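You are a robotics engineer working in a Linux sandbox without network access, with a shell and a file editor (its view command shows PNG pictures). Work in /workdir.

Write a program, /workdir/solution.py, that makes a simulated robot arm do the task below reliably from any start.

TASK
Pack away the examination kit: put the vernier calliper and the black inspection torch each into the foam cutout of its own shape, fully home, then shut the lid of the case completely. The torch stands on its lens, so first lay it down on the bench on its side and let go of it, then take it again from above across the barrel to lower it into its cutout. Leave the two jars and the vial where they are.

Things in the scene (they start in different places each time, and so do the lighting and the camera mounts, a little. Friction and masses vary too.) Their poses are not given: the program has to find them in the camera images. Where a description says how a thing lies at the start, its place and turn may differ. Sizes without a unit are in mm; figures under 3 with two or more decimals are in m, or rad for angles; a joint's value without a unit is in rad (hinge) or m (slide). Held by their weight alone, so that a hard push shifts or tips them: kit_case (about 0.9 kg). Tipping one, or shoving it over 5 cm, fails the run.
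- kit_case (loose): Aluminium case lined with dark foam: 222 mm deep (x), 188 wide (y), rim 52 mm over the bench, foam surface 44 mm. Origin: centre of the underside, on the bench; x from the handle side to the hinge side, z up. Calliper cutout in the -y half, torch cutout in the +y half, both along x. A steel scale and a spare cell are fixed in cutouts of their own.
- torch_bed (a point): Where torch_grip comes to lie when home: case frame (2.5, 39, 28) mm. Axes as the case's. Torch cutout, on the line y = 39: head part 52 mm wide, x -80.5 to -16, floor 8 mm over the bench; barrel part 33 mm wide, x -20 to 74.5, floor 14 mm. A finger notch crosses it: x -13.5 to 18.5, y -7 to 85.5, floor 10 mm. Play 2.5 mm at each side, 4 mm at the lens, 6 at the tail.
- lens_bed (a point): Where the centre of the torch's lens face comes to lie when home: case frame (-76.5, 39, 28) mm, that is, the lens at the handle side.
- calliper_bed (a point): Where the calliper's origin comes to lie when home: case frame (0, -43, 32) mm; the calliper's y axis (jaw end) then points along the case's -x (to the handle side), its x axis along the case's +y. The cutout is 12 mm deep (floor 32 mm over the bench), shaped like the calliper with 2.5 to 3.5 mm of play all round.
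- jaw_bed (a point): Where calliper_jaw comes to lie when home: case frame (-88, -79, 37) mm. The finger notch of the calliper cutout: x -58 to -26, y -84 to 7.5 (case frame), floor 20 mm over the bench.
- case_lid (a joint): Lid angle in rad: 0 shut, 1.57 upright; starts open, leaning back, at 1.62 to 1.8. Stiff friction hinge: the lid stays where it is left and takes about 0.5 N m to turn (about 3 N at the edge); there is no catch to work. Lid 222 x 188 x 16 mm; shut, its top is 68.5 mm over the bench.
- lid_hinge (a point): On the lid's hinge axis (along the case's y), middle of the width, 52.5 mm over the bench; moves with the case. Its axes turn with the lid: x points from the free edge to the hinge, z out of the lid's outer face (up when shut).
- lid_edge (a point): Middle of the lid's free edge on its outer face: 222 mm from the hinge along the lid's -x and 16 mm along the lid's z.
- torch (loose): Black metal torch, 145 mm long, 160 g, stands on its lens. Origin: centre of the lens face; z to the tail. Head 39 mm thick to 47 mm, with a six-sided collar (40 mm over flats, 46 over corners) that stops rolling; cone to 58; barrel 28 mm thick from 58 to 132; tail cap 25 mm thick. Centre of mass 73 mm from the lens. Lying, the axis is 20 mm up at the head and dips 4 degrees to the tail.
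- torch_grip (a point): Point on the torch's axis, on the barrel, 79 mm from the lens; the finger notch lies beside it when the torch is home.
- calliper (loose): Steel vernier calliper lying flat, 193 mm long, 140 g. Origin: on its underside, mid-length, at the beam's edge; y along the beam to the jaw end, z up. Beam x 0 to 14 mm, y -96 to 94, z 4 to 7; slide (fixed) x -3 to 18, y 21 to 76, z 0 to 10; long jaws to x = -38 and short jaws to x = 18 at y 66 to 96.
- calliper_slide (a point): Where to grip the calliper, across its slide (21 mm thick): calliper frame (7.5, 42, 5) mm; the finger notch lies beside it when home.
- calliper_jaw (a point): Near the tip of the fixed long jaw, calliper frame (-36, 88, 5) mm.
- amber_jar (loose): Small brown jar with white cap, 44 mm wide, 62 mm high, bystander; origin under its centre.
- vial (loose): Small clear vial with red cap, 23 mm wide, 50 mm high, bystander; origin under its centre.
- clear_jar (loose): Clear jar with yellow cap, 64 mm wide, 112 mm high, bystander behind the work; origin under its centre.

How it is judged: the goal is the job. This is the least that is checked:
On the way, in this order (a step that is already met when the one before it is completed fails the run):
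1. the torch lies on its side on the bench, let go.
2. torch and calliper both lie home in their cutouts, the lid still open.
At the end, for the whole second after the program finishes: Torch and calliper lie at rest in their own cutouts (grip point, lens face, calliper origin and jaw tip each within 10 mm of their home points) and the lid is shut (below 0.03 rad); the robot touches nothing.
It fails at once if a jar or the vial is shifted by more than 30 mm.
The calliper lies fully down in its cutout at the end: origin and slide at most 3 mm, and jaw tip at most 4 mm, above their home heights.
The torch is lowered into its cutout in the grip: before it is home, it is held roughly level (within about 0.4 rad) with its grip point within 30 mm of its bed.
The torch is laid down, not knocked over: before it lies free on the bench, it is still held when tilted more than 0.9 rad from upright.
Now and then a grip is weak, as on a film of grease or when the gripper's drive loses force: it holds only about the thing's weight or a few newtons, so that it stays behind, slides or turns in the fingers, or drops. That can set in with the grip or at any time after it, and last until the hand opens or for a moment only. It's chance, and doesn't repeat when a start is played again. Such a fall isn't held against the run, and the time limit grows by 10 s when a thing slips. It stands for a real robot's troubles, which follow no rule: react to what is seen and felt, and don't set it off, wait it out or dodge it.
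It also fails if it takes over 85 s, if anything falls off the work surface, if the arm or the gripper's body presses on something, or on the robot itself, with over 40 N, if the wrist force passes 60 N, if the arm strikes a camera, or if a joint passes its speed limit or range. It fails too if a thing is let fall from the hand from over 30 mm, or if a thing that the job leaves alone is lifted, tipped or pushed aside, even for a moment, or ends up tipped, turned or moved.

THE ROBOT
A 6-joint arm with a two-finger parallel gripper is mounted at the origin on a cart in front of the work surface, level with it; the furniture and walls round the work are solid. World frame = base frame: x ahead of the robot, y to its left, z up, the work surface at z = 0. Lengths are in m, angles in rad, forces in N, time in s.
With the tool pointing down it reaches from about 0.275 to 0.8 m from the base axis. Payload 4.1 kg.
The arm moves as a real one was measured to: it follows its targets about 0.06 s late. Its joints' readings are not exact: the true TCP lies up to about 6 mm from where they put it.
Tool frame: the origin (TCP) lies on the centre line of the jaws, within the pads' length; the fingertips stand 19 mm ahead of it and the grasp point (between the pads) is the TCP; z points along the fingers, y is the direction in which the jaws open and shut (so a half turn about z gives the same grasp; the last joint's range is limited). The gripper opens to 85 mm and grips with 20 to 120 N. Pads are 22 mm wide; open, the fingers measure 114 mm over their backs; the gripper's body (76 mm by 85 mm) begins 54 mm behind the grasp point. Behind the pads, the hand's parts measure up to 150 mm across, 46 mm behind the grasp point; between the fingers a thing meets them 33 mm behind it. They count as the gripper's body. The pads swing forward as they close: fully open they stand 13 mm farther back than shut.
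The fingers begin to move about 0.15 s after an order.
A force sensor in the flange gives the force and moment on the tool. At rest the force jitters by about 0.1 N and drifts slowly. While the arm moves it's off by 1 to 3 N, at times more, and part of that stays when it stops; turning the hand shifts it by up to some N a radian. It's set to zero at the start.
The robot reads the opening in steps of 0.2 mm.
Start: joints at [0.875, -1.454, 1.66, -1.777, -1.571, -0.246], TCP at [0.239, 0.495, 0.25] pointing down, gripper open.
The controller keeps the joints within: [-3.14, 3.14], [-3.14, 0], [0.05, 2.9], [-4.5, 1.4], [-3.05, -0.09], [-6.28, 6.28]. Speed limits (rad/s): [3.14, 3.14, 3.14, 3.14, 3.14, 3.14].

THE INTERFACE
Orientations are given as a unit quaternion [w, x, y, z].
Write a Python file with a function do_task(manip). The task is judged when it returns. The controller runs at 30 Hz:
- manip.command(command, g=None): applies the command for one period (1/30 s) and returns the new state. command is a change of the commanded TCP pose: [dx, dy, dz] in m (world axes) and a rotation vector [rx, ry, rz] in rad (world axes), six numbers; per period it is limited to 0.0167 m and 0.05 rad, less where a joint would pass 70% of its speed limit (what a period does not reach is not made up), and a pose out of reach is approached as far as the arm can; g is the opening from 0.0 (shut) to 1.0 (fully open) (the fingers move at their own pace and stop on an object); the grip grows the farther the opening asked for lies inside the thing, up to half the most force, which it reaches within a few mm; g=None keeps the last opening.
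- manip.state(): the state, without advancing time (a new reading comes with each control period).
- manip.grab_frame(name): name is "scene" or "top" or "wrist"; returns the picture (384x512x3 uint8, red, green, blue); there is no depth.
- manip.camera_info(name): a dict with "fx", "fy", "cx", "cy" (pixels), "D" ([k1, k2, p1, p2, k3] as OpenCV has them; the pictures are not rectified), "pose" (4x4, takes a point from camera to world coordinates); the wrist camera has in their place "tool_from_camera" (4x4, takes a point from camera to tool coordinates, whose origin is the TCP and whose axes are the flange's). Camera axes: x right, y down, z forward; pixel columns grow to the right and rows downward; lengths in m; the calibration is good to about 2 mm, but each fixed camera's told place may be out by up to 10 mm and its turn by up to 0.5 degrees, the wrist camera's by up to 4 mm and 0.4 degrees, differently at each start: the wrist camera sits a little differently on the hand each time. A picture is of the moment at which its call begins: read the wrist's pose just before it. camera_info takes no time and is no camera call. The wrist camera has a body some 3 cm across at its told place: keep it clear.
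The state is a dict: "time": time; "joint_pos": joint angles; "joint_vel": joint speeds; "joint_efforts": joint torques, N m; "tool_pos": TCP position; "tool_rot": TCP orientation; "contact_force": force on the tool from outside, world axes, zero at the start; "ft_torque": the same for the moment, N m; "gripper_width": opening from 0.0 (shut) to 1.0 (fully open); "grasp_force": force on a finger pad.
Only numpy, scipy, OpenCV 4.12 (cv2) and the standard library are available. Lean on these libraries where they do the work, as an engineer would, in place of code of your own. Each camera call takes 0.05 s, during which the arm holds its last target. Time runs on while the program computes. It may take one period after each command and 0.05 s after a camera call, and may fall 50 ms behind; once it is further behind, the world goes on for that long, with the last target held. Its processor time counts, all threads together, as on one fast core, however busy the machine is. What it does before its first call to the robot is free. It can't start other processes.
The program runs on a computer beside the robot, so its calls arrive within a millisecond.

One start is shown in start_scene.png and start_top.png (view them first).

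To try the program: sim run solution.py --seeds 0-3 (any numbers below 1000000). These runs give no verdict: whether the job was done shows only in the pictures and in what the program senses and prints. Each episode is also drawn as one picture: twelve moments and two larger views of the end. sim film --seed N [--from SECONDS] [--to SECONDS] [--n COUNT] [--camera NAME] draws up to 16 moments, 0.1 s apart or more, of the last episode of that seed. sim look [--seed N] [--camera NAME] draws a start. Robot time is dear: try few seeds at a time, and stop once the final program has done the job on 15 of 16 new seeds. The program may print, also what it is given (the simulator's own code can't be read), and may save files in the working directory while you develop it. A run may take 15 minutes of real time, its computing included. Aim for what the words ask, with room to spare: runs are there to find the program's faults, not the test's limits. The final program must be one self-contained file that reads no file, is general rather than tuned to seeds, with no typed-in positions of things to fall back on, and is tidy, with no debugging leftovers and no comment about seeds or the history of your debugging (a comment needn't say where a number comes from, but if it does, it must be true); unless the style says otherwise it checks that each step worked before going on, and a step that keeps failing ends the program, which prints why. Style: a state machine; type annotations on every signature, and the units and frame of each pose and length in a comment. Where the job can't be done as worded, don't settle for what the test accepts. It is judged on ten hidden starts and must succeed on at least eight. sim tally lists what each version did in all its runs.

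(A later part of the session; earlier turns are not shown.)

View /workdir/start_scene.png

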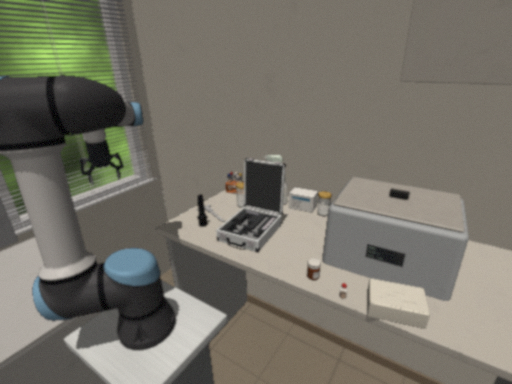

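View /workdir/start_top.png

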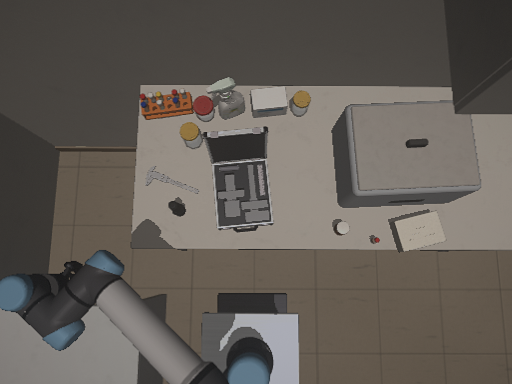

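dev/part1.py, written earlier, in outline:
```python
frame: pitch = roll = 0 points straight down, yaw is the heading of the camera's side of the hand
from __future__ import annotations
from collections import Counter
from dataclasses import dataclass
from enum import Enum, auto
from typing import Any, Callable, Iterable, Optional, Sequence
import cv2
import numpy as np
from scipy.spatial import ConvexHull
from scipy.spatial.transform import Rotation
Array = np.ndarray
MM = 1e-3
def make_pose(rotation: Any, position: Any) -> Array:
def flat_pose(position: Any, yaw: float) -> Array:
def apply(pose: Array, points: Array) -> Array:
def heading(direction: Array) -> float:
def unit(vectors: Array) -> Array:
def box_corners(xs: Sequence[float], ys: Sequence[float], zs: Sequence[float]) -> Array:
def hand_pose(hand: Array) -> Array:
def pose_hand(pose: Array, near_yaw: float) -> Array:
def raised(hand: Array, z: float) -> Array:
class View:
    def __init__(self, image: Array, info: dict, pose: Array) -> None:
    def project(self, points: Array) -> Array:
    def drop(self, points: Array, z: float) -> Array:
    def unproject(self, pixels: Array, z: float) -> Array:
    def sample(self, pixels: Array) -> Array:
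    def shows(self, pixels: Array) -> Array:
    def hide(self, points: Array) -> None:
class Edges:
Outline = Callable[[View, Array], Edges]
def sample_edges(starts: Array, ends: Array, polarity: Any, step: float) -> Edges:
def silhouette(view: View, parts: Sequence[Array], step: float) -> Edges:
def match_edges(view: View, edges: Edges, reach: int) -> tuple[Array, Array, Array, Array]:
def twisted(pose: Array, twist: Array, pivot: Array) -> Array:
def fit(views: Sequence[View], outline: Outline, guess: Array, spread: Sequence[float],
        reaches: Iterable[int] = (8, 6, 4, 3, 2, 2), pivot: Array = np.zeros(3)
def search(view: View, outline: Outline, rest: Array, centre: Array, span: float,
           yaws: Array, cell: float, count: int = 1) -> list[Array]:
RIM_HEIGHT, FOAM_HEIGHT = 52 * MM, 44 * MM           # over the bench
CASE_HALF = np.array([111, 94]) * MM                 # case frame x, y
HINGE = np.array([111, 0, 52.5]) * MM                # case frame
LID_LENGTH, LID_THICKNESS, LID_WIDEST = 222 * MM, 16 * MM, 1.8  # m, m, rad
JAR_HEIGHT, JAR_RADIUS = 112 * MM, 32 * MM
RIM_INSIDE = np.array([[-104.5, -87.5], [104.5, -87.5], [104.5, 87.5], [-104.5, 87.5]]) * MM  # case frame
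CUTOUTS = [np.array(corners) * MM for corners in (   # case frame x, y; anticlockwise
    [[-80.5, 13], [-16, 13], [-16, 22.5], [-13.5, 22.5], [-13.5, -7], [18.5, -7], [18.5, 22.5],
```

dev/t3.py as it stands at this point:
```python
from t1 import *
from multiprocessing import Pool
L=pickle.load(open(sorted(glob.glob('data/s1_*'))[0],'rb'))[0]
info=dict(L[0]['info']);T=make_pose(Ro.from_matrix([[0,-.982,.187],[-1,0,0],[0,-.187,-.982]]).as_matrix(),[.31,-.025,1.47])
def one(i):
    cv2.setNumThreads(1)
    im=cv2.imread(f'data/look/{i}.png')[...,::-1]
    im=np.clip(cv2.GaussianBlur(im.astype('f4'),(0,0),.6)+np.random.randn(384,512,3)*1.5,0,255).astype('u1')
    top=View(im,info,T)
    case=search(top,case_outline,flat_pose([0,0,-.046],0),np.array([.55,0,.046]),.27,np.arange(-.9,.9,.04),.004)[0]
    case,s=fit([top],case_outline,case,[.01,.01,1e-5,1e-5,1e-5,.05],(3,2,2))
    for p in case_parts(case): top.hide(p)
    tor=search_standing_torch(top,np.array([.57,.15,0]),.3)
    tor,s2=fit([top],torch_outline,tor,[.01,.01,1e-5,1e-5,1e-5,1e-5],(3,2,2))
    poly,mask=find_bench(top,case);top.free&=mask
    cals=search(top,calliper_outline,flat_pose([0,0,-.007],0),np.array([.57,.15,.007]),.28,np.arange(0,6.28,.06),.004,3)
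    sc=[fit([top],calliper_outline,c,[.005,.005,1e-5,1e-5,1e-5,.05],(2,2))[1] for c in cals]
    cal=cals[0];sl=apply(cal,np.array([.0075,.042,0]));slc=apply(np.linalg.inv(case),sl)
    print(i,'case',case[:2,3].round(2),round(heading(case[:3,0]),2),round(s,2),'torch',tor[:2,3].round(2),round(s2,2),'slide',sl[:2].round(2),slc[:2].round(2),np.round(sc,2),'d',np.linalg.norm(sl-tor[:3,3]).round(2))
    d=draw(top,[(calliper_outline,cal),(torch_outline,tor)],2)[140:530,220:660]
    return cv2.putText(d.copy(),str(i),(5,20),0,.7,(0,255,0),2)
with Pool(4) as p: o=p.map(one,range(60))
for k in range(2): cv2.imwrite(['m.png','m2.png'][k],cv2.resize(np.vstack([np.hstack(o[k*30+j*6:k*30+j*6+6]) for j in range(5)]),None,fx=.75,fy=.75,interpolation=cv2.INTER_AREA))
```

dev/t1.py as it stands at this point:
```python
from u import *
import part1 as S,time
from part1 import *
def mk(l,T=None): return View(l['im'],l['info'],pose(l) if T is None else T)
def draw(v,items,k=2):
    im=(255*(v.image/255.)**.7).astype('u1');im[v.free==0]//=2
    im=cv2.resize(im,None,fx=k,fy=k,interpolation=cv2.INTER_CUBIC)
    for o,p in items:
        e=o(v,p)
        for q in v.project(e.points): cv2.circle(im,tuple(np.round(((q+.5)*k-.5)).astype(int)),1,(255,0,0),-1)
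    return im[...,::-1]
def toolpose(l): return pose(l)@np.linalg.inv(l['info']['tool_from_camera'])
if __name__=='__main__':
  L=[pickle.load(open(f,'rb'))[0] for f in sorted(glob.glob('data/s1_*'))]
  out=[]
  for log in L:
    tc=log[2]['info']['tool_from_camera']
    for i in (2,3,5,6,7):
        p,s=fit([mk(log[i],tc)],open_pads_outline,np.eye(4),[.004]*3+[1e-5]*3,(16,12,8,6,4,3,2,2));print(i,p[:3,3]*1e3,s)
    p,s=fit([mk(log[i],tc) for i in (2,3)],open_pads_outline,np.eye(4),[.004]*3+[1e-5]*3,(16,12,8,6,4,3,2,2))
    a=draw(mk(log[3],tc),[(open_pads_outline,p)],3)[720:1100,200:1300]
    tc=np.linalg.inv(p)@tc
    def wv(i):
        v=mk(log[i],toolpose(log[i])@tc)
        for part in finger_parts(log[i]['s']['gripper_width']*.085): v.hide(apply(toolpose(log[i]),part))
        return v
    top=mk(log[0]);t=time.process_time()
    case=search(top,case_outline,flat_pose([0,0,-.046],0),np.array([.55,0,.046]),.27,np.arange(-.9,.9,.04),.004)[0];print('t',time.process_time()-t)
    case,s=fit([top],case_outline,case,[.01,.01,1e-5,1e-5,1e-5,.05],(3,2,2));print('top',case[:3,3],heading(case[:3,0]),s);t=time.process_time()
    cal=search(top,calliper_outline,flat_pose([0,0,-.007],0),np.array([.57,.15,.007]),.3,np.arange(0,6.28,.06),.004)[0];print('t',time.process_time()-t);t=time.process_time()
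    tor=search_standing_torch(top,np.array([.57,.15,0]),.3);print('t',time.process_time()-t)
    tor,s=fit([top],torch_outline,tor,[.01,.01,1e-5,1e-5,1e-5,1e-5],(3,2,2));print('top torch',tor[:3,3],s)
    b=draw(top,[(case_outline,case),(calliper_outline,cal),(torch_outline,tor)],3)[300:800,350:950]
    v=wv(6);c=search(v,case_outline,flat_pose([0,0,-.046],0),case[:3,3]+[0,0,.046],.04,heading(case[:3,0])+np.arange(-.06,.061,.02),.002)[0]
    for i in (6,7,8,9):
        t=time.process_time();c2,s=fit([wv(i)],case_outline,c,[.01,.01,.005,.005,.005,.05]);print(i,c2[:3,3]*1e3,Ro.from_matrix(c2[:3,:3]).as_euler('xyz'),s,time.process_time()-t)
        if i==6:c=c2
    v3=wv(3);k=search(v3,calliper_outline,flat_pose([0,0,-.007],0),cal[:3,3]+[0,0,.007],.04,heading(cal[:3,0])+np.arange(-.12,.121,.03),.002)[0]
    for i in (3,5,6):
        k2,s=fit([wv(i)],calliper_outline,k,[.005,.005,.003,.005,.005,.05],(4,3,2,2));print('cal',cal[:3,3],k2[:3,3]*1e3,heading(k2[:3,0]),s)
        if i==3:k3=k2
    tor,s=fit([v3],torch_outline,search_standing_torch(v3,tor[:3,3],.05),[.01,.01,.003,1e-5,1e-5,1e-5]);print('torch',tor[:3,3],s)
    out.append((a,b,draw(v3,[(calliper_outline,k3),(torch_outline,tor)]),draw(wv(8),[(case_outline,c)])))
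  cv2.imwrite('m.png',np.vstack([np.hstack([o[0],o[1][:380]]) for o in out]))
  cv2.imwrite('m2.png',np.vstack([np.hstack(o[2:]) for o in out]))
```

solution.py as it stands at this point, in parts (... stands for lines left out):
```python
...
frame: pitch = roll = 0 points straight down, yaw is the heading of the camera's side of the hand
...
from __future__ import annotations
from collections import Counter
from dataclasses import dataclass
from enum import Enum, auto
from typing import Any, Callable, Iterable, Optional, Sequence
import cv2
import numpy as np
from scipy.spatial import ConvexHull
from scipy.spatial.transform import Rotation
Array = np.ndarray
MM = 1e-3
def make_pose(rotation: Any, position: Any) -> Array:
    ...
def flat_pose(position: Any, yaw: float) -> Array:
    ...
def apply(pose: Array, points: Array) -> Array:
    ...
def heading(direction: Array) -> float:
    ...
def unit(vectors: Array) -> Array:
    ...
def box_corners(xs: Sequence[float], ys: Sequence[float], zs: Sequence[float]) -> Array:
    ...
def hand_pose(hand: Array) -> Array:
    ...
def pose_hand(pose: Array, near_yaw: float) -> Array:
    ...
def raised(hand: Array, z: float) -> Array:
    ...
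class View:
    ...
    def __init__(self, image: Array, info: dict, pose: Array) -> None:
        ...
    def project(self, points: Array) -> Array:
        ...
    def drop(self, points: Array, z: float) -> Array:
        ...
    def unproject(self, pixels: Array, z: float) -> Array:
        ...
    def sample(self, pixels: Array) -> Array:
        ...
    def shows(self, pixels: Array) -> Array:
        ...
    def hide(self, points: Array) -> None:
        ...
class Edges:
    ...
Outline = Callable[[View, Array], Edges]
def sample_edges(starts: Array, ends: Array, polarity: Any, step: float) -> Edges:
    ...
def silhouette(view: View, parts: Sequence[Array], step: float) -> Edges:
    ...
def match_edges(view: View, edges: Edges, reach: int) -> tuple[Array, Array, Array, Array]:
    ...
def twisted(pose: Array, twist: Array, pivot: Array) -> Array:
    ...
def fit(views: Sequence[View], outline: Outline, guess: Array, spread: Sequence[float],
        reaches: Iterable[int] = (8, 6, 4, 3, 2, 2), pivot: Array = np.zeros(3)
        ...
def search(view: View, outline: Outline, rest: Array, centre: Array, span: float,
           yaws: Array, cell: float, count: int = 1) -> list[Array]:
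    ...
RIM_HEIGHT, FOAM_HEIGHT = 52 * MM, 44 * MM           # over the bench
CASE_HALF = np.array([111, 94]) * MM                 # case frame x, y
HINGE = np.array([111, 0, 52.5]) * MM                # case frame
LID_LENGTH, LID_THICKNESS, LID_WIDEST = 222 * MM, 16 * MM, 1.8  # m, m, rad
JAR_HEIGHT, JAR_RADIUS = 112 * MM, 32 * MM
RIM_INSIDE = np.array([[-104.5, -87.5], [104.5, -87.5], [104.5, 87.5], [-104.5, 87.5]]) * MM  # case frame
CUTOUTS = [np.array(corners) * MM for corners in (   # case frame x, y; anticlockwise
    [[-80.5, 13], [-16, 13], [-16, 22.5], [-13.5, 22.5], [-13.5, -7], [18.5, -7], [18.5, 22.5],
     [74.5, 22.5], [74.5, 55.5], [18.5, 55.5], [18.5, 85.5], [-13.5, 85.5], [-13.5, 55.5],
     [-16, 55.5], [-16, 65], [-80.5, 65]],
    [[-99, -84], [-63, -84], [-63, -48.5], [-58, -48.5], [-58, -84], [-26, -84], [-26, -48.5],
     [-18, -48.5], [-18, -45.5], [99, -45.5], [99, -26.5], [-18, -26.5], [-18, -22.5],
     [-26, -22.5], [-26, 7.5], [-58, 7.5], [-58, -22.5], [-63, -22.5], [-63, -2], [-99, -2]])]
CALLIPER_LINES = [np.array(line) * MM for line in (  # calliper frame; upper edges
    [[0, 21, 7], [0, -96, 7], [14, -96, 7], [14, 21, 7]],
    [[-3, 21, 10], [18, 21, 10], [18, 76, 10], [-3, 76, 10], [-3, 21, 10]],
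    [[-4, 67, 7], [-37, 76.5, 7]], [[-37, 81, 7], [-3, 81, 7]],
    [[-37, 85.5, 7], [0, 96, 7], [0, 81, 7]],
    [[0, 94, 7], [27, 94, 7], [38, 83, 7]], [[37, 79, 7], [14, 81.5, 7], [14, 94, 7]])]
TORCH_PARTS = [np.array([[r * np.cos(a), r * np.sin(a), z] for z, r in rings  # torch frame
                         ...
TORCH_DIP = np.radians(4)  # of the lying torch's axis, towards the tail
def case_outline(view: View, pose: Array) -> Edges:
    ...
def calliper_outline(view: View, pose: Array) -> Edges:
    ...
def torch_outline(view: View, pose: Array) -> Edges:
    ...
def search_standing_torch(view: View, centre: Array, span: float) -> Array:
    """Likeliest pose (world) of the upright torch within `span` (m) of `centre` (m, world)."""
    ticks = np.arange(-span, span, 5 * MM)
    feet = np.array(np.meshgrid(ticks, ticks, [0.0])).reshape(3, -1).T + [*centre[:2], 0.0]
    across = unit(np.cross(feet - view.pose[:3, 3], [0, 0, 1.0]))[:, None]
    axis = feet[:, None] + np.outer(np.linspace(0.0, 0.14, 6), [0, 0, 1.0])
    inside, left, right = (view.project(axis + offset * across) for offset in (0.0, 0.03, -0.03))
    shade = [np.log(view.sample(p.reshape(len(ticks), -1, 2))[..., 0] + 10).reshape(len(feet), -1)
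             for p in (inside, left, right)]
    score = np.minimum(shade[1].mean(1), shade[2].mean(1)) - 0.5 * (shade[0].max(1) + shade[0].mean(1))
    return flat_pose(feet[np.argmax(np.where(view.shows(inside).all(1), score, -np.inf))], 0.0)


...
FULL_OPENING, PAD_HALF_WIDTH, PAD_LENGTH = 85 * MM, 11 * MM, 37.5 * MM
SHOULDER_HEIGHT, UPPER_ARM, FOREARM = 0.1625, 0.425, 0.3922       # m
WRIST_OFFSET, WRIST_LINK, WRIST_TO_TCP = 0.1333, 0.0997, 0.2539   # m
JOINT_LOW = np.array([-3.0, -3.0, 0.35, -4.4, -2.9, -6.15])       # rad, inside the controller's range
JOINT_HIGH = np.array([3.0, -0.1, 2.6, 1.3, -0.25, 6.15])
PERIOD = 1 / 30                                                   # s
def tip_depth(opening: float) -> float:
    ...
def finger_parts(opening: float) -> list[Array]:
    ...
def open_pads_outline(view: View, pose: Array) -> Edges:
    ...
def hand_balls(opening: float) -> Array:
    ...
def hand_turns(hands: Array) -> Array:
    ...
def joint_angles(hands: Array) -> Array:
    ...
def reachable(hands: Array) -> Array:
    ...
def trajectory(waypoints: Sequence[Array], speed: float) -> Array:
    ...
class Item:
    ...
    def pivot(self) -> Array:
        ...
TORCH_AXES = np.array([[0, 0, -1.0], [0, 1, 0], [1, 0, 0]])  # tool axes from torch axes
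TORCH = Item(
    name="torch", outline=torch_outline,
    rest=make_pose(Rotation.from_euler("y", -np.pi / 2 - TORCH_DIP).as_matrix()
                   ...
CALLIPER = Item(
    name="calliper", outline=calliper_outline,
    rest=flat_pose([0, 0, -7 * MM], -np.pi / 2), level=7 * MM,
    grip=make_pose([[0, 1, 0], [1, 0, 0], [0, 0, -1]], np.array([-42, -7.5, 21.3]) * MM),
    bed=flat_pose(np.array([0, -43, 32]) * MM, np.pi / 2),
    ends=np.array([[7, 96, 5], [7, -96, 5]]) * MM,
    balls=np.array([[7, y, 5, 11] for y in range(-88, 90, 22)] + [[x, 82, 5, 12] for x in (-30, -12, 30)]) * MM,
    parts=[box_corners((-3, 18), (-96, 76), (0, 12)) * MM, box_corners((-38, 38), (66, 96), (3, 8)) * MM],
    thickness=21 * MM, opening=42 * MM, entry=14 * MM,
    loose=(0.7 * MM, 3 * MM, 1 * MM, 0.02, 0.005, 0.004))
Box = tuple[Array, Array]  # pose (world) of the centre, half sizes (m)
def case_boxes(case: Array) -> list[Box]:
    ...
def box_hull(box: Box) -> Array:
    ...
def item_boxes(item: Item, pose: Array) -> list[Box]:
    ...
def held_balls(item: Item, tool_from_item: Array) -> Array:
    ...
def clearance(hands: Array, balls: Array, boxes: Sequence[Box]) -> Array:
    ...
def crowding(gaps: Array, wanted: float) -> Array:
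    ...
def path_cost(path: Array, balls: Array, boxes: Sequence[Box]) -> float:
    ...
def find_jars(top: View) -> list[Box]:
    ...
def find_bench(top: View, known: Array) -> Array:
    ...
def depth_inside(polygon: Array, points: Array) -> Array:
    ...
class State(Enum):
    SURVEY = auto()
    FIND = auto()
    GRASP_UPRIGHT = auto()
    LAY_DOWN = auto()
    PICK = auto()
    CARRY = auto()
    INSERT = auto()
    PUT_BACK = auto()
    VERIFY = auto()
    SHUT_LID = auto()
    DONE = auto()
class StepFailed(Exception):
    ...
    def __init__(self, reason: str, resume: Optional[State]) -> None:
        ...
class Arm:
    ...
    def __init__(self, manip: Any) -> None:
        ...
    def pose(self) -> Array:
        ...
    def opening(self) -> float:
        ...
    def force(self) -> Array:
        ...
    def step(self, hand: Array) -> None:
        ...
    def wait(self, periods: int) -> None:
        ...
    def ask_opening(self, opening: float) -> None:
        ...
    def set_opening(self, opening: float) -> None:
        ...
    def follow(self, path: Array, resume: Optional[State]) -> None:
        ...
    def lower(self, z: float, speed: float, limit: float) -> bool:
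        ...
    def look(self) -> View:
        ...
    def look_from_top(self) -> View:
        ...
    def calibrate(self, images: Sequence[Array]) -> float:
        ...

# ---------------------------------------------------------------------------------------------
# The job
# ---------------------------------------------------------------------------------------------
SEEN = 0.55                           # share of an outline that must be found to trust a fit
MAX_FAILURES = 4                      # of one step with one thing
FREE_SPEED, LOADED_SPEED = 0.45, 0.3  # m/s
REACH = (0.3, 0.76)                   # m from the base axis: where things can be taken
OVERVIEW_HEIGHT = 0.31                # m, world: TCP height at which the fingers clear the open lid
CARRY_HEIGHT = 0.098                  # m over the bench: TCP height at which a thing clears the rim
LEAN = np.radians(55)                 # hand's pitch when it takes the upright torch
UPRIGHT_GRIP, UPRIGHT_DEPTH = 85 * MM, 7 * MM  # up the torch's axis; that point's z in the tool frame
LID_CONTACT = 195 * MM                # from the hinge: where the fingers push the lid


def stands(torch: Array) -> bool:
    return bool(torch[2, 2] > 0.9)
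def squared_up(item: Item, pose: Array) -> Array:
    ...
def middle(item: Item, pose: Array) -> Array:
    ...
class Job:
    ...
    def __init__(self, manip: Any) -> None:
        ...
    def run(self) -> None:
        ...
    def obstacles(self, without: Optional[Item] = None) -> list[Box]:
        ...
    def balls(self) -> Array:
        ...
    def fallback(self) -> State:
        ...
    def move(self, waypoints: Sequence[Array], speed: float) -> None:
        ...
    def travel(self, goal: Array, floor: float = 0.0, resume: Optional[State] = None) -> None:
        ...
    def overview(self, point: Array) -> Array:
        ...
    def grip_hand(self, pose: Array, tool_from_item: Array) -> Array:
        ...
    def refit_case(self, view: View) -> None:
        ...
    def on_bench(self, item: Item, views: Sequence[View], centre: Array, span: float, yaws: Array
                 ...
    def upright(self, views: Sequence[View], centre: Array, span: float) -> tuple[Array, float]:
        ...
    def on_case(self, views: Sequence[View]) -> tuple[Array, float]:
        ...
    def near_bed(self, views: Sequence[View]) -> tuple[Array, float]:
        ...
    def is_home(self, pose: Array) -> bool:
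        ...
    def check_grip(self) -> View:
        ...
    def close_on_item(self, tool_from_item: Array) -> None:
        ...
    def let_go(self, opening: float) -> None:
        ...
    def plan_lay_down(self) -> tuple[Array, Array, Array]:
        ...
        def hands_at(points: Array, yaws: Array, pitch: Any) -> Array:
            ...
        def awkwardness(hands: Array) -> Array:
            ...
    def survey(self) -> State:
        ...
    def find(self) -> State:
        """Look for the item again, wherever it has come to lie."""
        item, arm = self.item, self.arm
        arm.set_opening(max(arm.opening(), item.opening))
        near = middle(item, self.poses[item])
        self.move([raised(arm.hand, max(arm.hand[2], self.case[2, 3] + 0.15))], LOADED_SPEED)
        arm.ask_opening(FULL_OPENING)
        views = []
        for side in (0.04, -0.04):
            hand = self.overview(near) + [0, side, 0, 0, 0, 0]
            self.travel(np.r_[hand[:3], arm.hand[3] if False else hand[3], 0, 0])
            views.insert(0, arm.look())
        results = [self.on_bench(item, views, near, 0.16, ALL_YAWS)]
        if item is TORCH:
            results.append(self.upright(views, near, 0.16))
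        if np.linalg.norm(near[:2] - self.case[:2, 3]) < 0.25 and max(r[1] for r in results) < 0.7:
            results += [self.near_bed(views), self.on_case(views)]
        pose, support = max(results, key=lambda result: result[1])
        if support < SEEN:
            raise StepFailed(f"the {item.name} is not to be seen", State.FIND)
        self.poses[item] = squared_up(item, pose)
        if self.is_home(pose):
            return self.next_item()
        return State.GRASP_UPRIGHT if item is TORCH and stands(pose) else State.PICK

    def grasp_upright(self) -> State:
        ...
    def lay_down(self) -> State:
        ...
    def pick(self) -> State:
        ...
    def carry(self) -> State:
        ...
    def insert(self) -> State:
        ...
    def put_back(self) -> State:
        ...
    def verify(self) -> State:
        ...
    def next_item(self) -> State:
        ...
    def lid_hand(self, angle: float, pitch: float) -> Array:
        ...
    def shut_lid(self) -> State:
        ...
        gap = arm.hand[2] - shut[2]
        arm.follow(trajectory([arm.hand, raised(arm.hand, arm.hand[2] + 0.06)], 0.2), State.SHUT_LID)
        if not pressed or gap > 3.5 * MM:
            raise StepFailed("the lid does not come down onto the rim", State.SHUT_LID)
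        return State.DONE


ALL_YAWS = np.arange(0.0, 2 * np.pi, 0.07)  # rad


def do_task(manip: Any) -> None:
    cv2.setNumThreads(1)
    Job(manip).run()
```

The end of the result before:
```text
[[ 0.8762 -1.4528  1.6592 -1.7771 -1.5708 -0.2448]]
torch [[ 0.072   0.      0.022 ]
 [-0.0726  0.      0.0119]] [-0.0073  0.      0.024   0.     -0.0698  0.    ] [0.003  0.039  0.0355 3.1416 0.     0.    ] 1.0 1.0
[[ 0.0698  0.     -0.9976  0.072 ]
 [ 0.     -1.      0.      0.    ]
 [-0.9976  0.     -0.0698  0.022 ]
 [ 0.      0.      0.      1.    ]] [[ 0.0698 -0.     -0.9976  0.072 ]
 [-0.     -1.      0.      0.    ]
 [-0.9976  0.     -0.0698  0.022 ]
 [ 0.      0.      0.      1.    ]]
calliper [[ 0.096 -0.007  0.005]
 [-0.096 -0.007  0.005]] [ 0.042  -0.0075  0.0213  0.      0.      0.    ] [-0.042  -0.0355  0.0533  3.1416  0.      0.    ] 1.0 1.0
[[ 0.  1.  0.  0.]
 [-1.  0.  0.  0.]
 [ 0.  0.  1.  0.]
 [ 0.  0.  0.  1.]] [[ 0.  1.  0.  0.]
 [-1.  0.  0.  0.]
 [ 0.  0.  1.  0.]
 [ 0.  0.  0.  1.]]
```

```bash
cd /workdir; python3 - <<'E'
s=open('solution.py').read()
s=s.replace("REACH = (0.3, 0.76)                   # m from the base axis: where things can be taken\n","")
s=s.replace("MM = 1e-3\n","MM = 1e-3\nREACH = (0.3, 0.76)                         # m from the base axis: where things can be taken\nALL_YAWS = np.arange(0.0, 2 * np.pi, 0.07)  # rad\n",1)
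s=s.replace("ALL_YAWS = np.arange(0.0, 2 * np.pi, 0.07)  # rad\n\n\ndef do_task","def do_task")
s=s.replace("""    return flat_pose(feet[np.argmax(np.where(view.shows(inside).all(1), score, -np.inf))], 0.0)""",
"""    possible = view.shows(inside).all(1) & (feet[:, 0] > REACH[0]) & (np.linalg.norm(feet, axis=1) < REACH[1] + 0.04)
    return flat_pose(feet[np.argmax(np.where(possible, score, -np.inf))], 0.0)""")
s=s.replace("""            hand = self.overview(near) + [0, side, 0, 0, 0, 0]
            self.travel(np.r_[hand[:3], arm.hand[3] if False else hand[3], 0, 0])
""","""            self.travel(self.overview(near) + [0, side, 0, 0, 0, 0])
""")
open('solution.py','w').write(s)
E
sed -i 's/import part1 as S,time/import sys;sys.path.insert(0,"\/workdir");import solution as S,time/; s/from part1 import/from solution import/' dev/t1.py
cat > dev/t3.py <<'E'
from t1 import *
from multiprocessing import Pool
L=pickle.load(open(sorted(glob.glob('data/s1_*'))[0],'rb'))[0]
info=dict(L[0]['info']);T=make_pose(Ro.from_matrix([[0,-.982,.187],[-1,0,0],[0,-.187,-.982]]).as_matrix(),[.31,-.025,1.47])
class M:
    def state(s): return L[0]['s']
    def camera_info(s,n): return L[2]['info']
def scene(i):
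    cv2.setNumThreads(1)
    im=cv2.imread(f'data/look/{i}.png')[...,::-1]
    im=np.clip(cv2.GaussianBlur(im.astype('f4'),(0,0),.6)+np.random.randn(384,512,3)*1.5,0,255).astype('u1')
    top=View(im,info,T);J=Job(M())
    case=search(top,case_outline,flat_pose([0,0,-.046],0),np.array([.53,0,.046]),.25,np.arange(-1,1.01,.05),.004)[0]
    case,s=fit([top],case_outline,case,[.01,.01,1e-5,1e-5,1e-5,.05],(3,2,2));J.case=case;J.jars=find_jars(top)
    for b in J.obstacles(): top.hide(box_hull(b))
    tor=search_standing_torch(top,np.array([.53,0,0]),.45)
    cal=search(top,calliper_outline,CALLIPER.rest,np.array([.52,.24,.007]),.15,ALL_YAWS,.004)[0]
    J.poses={TORCH:tor,CALLIPER:cal}
    J.bench=find_bench(top,np.vstack([tor[:3,3],middle(CALLIPER,cal),case[:3,3],apply(case,np.array([.111,.094,0]))]))
    return J,top
def one(i):
    J,top=scene(i);tor,cal=J.poses[TORCH],J.poses[CALLIPER]
    t=time.process_time();g,held,path=J.plan_lay_down();t=time.process_time()-t
    end=hand_pose(path[-1])@held
    cg=clearance(g[None],hand_balls(.085),J.obstacles(TORCH))[0];cp=clearance(path,np.vstack([hand_balls(.05),held_balls(TORCH,held)]),J.obstacles(TORCH)).min()
    hc=J.grip_hand(cal,CALLIPER.grip);cc=clearance(np.array([hc,raised(hc,.07),raised(hc,.12)]),hand_balls(.042),case_boxes(J.case)+J.jars).min()
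    print(i,'t%.2f'%t,'jars',len(J.jars),'yaw %.1f -> %.1f'%(g[3],path[-1,3]),'dur %.1f'%(len(path)/30),'clear %.0f %.0f cal %.0f'%(cg*1e3,cp*1e3,cc*1e3),joint_angles(g[None])[0].round(1))
    top.free[:]=1
    d=draw(top,[(calliper_outline,cal),(torch_outline,tor),(torch_outline,end)],2).copy()
    cv2.polylines(d,[(2*top.project(np.c_[J.bench,0*J.bench[:,0]])).astype(int)],True,(255,0,0))
    w=apply(hand_pose(g),np.array([[0,0,0],[0,0,-.25]]));w[:,2]=0;cv2.polylines(d,[(2*top.project(w)).astype(int)],False,(0,255,0))
    return cv2.putText(d[140:530,180:620].copy(),str(i),(5,20),0,.7,(0,255,0),2)
if __name__=='__main__':
  with Pool(4) as p: o=p.map(one,range(60))
  for k in range(2): cv2.imwrite(['m.png','m2.png'][k],cv2.resize(np.vstack([np.hstack(o[k*30+j*6:k*30+j*6+6]) for j in range(5)]),None,fx=.75,fy=.75,interpolation=cv2.INTER_AREA))
E
OMP_NUM_THREADS=1 python3 dev/t3.py | sort -n
```

View /workdir/m.png

View /workdir/m2.png

```text
0 t0.13 jars 2 yaw 3.1 -> 3.1 dur 1.7 clear 70 56 cal 295 [ 0.5 -1.   2.1 -3.6 -2.  -2.8]
1 t0.09 jars 2 yaw 2.7 -> 3.1 dur 1.6 clear 62 38 cal 281 [ 0.8 -1.1  2.1 -3.1 -2.4 -2.2]
2 t0.11 jars 2 yaw 2.7 -> 2.8 dur 1.6 clear 91 39 cal 93 [ 0.6 -1.   2.1 -3.3 -2.4 -2.3]
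3 t0.12 jars 2 yaw 2.9 -> 3.1 dur 1.6 clear 88 40 cal 135 [ 0.6 -1.   2.1 -3.4 -2.3 -2.5]
4 t0.14 jars 2 yaw 2.9 -> 3.1 dur 1.7 clear 72 41 cal 132 [ 0.5 -1.   2.1 -3.5 -2.1 -2.7]
5 t0.10 jars 2 yaw 2.7 -> 2.8 dur 1.6 clear 83 82 cal 71 [ 0.7 -1.1  2.2 -3.2 -2.4 -2.3]
6 t0.11 jars 1 yaw 1.3 -> 1.8 dur 1.6 clear 61 3 cal 220 [ 0.5 -1.   1.6 -1.3 -2.2 -0.5]
7 t0.14 jars 2 yaw 2.3 -> 2.8 dur 1.6 clear 57 37 cal -8 [ 0.5 -1.1  2.2 -3.  -2.5 -2. ]
8 t0.15 jars 2 yaw 2.5 -> 2.5 dur 1.6 clear 62 33 cal 174 [ 0.5 -1.1  2.2 -3.2 -2.4 -2.2]
9 t0.15 jars 2 yaw 2.3 -> 2.5 dur 1.6 clear 142 80 cal 80 [ 0.6 -1.2  2.2 -2.9 -2.5 -1.9]
10 t0.11 jars 2 yaw 2.7 -> 3.1 dur 1.6 clear 68 51 cal 132 [ 0.5 -1.   2.2 -3.4 -2.3 -2.5]
11 t0.13 jars 2 yaw 2.5 -> 2.5 dur 1.6 clear 65 20 cal 170 [ 0.4 -1.   2.1 -3.3 -2.4 -2.3]
12 t0.14 jars 2 yaw 2.3 -> 2.8 dur 1.6 clear 91 30 cal -3 [ 0.4 -1.1  2.2 -3.1 -2.5 -2.1]
13 t0.13 jars 2 yaw 2.7 -> 2.8 dur 1.6 clear 51 47 cal 283 [ 0.3 -0.9  2.  -3.4 -2.2 -2.6]
14 t0.11 jars 2 yaw 2.7 -> 2.8 dur 1.6 clear 62 32 cal 128 [ 0.6 -1.   2.1 -3.3 -2.3 -2.4]
15 t0.10 jars 2 yaw 2.7 -> 3.5 dur 1.7 clear 56 41 cal 170 [ 0.6 -1.   2.1 -3.3 -2.3 -2.4]
16 t0.13 jars 2 yaw 2.5 -> 2.8 dur 1.6 clear 85 55 cal 149 [ 0.6 -1.1  2.1 -3.1 -2.4 -2.1]
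17 t0.14 jars 2 yaw 2.5 -> 3.1 dur 1.7 clear 62 32 cal 180 [ 0.5 -1.   2.1 -3.2 -2.4 -2.2]
18 t0.15 jars 2 yaw 2.3 -> 3.1 dur 1.7 clear 81 60 cal 276 [ 0.5 -1.1  2.2 -3.  -2.5 -2. ]
19 t0.13 jars 2 yaw 2.5 -> 3.5 dur 1.8 clear 56 54 cal 32 [ 0.7 -1.1  2.2 -2.9 -2.5 -1.9]
20 t0.16 jars 2 yaw 4.7 -> 4.8 dur 1.6 clear 30 30 cal 57 [-0.4 -1.5  2.3 -1.9 -0.7 -5.4]
21 t0.13 jars 2 yaw 2.7 -> 2.8 dur 1.6 clear 113 70 cal 130 [ 0.7 -0.9  1.9 -3.  -2.4 -2.2]
22 t0.16 jars 2 yaw 2.3 -> 2.5 dur 1.6 clear 101 61 cal 127 [ 0.5 -1.1  2.2 -2.9 -2.5 -1.9]
23 t0.10 jars 2 yaw 4.5 -> 3.8 dur 1.7 clear 34 34 cal 11 [-0.1 -1.1  2.1 -2.6 -0.6 -4.6]
24 t0.12 jars 2 yaw 2.7 -> 2.8 dur 1.6 clear 60 56 cal 300 [ 0.5 -0.9  1.8 -3.2 -2.3 -2.5]
25 t0.10 jars 2 yaw 4.1 -> 3.8 dur 1.6 clear 64 45 cal 249 [-0.1 -1.   2.1 -3.2 -0.8 -4. ]
26 t0.11 jars 2 yaw 4.7 -> 4.4 dur 1.6 clear 36 36 cal 33 [-0.1 -1.2  2.2 -2.5 -0.6 -4.8]
27 t0.08 jars 2 yaw 4.9 -> 4.8 dur 1.6 clear 40 40 cal 42 [-0.  -1.3  2.1 -2.2 -0.6 -5.1]
28 t0.13 jars 2 yaw 2.7 -> 2.8 dur 1.6 clear 63 41 cal 145 [ 0.7 -1.   2.1 -3.2 -2.4 -2.3]
29 t0.10 jars 2 yaw 3.1 -> 3.1 dur 1.7 clear 103 70 cal 43 [ 0.5 -0.9  2.  -3.5 -2.  -2.8]
30 t0.12 jars 2 yaw 3.1 -> 3.1 dur 1.7 clear 70 46 cal 220 [ 0.4 -1.   2.1 -3.6 -1.9 -2.9]
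31 t0.12 jars 2 yaw 4.7 -> 4.4 dur 1.6 clear 56 36 cal 76 [-0.1 -1.2  2.2 -2.3 -0.6 -4.9]
32 t0.13 jars 2 yaw 2.7 -> 2.8 dur 1.6 clear 41 40 cal 181 [ 0.4 -0.9  1.9 -3.4 -2.2 -2.6]
33 t0.12 jars 2 yaw 2.5 -> 2.8 dur 1.6 clear 85 53 cal 43 [ 0.6 -1.1  2.1 -3.1 -2.5 -2.1]
34 t0.14 jars 2 yaw 4.7 -> 4.4 dur 1.6 clear 41 41 cal 84 [-0.2 -1.3  2.2 -2.2 -0.6 -5.1]
35 t0.18 jars 2 yaw 4.7 -> 4.1 dur 1.7 clear 42 42 cal 105 [-0.4 -1.4  2.2 -1.9 -0.7 -5.4]
36 t0.15 jars 2 yaw 1.7 -> 1.8 dur 1.6 clear 62 38 cal 83 [ 0.5 -1.1  1.9 -1.9 -2.5 -1. ]
37 t0.13 jars 2 yaw 2.7 -> 2.8 dur 1.6 clear 59 35 cal 242 [ 0.4 -1.   2.1 -3.5 -2.2 -2.6]
38 t0.11 jars 2 yaw 2.7 -> 4.1 dur 2.0 clear 63 12 cal 88 [ 0.7 -1.1  2.2 -3.2 -2.4 -2.2]
39 t0.12 jars 2 yaw 4.7 -> 4.4 dur 1.6 clear 67 39 cal 103 [-0.  -1.2  2.2 -2.5 -0.6 -4.8]
40 t0.15 jars 2 yaw 1.9 -> 1.8 dur 1.6 clear 67 47 cal 49 [ 0.5 -1.2  2.  -2.2 -2.5 -1.3]
41 t0.11 jars 2 yaw 2.9 -> 3.5 dur 1.6 clear 65 24 cal 25 [ 0.7 -1.   2.1 -3.4 -2.3 -2.5]
42 t0.12 jars 1 yaw 2.3 -> 4.1 dur 2.2 clear 66 19 cal 101 [ 0.5 -1.1  2.1 -3.  -2.5 -2. ]
43 t0.17 jars 2 yaw 1.9 -> 1.8 dur 1.6 clear 93 58 cal 135 [ 0.5 -1.2  2.1 -2.3 -2.5 -1.4]
44 t0.11 jars 2 yaw 2.7 -> 3.1 dur 1.6 clear 50 32 cal 126 [ 0.4 -1.   2.  -3.4 -2.2 -2.6]
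45 t0.14 jars 2 yaw 2.7 -> 2.8 dur 1.6 clear 71 54 cal 219 [ 0.7 -1.   2.1 -3.2 -2.4 -2.2]
46 t0.10 jars 2 yaw 3.1 -> 3.1 dur 1.7 clear 88 53 cal 205 [ 0.5 -0.9  2.  -3.5 -2.  -2.8]
47 t0.10 jars 2 yaw 2.5 -> 3.1 dur 1.7 clear 179 53 cal 31 [ 0.8 -1.1  2.2 -2.8 -2.5 -1.8]
48 t0.15 jars 2 yaw 2.7 -> 3.1 dur 1.6 clear 84 47 cal 222 [ 0.7 -1.   2.1 -3.2 -2.4 -2.3]
49 t0.17 jars 2 yaw 2.7 -> 3.1 dur 1.6 clear 55 48 cal 246 [ 0.4 -1.   2.1 -3.5 -2.2 -2.6]
50 t0.18 jars 2 yaw 1.9 -> 1.8 dur 1.6 clear 88 52 cal 82 [ 0.4 -1.2  2.1 -2.3 -2.5 -1.4]
51 t0.11 jars 2 yaw 3.1 -> 3.1 dur 1.7 clear 140 59 cal 94 [ 0.5 -0.9  2.  -3.5 -2.  -2.8]
52 t0.15 jars 2 yaw 4.7 -> 5.1 dur 1.6 clear 56 10 cal 112 [-0.1 -1.1  1.9 -2.3 -0.6 -4.8]
53 t0.14 jars 2 yaw 3.1 -> 3.1 dur 1.7 clear 52 42 cal 64 [ 0.2 -0.9  2.1 -3.6 -1.7 -3. ]
54 t0.16 jars 2 yaw 3.1 -> 4.8 dur 2.1 clear 54 24 cal 80 [ 0.3 -0.9  2.1 -3.6 -1.8 -2.9]
55 t0.15 jars 2 yaw 2.1 -> 3.1 dur 1.8 clear 26 15 cal 75 [ 0.6 -0.9  1.6 -2.2 -2.5 -1.5]
56 t0.12 jars 2 yaw 2.1 -> 2.1 dur 1.6 clear 80 50 cal 168 [ 0.7 -1.2  2.2 -2.3 -2.5 -1.3]
57 t0.12 jars 2 yaw 2.7 -> 3.1 dur 1.6 clear 57 48 cal 279 [ 0.6 -1.   2.1 -3.2 -2.4 -2.3]
58 t0.11 jars 2 yaw 2.7 -> 3.1 dur 1.6 clear 57 57 cal 310 [ 0.6 -1.   2.1 -3.3 -2.3 -2.4]
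59 t0.18 jars 2 yaw 2.3 -> 3.1 dur 1.7 clear 104 45 cal 8 [ 0.6 -1.2  2.2 -2.8 -2.5 -1.8]
```

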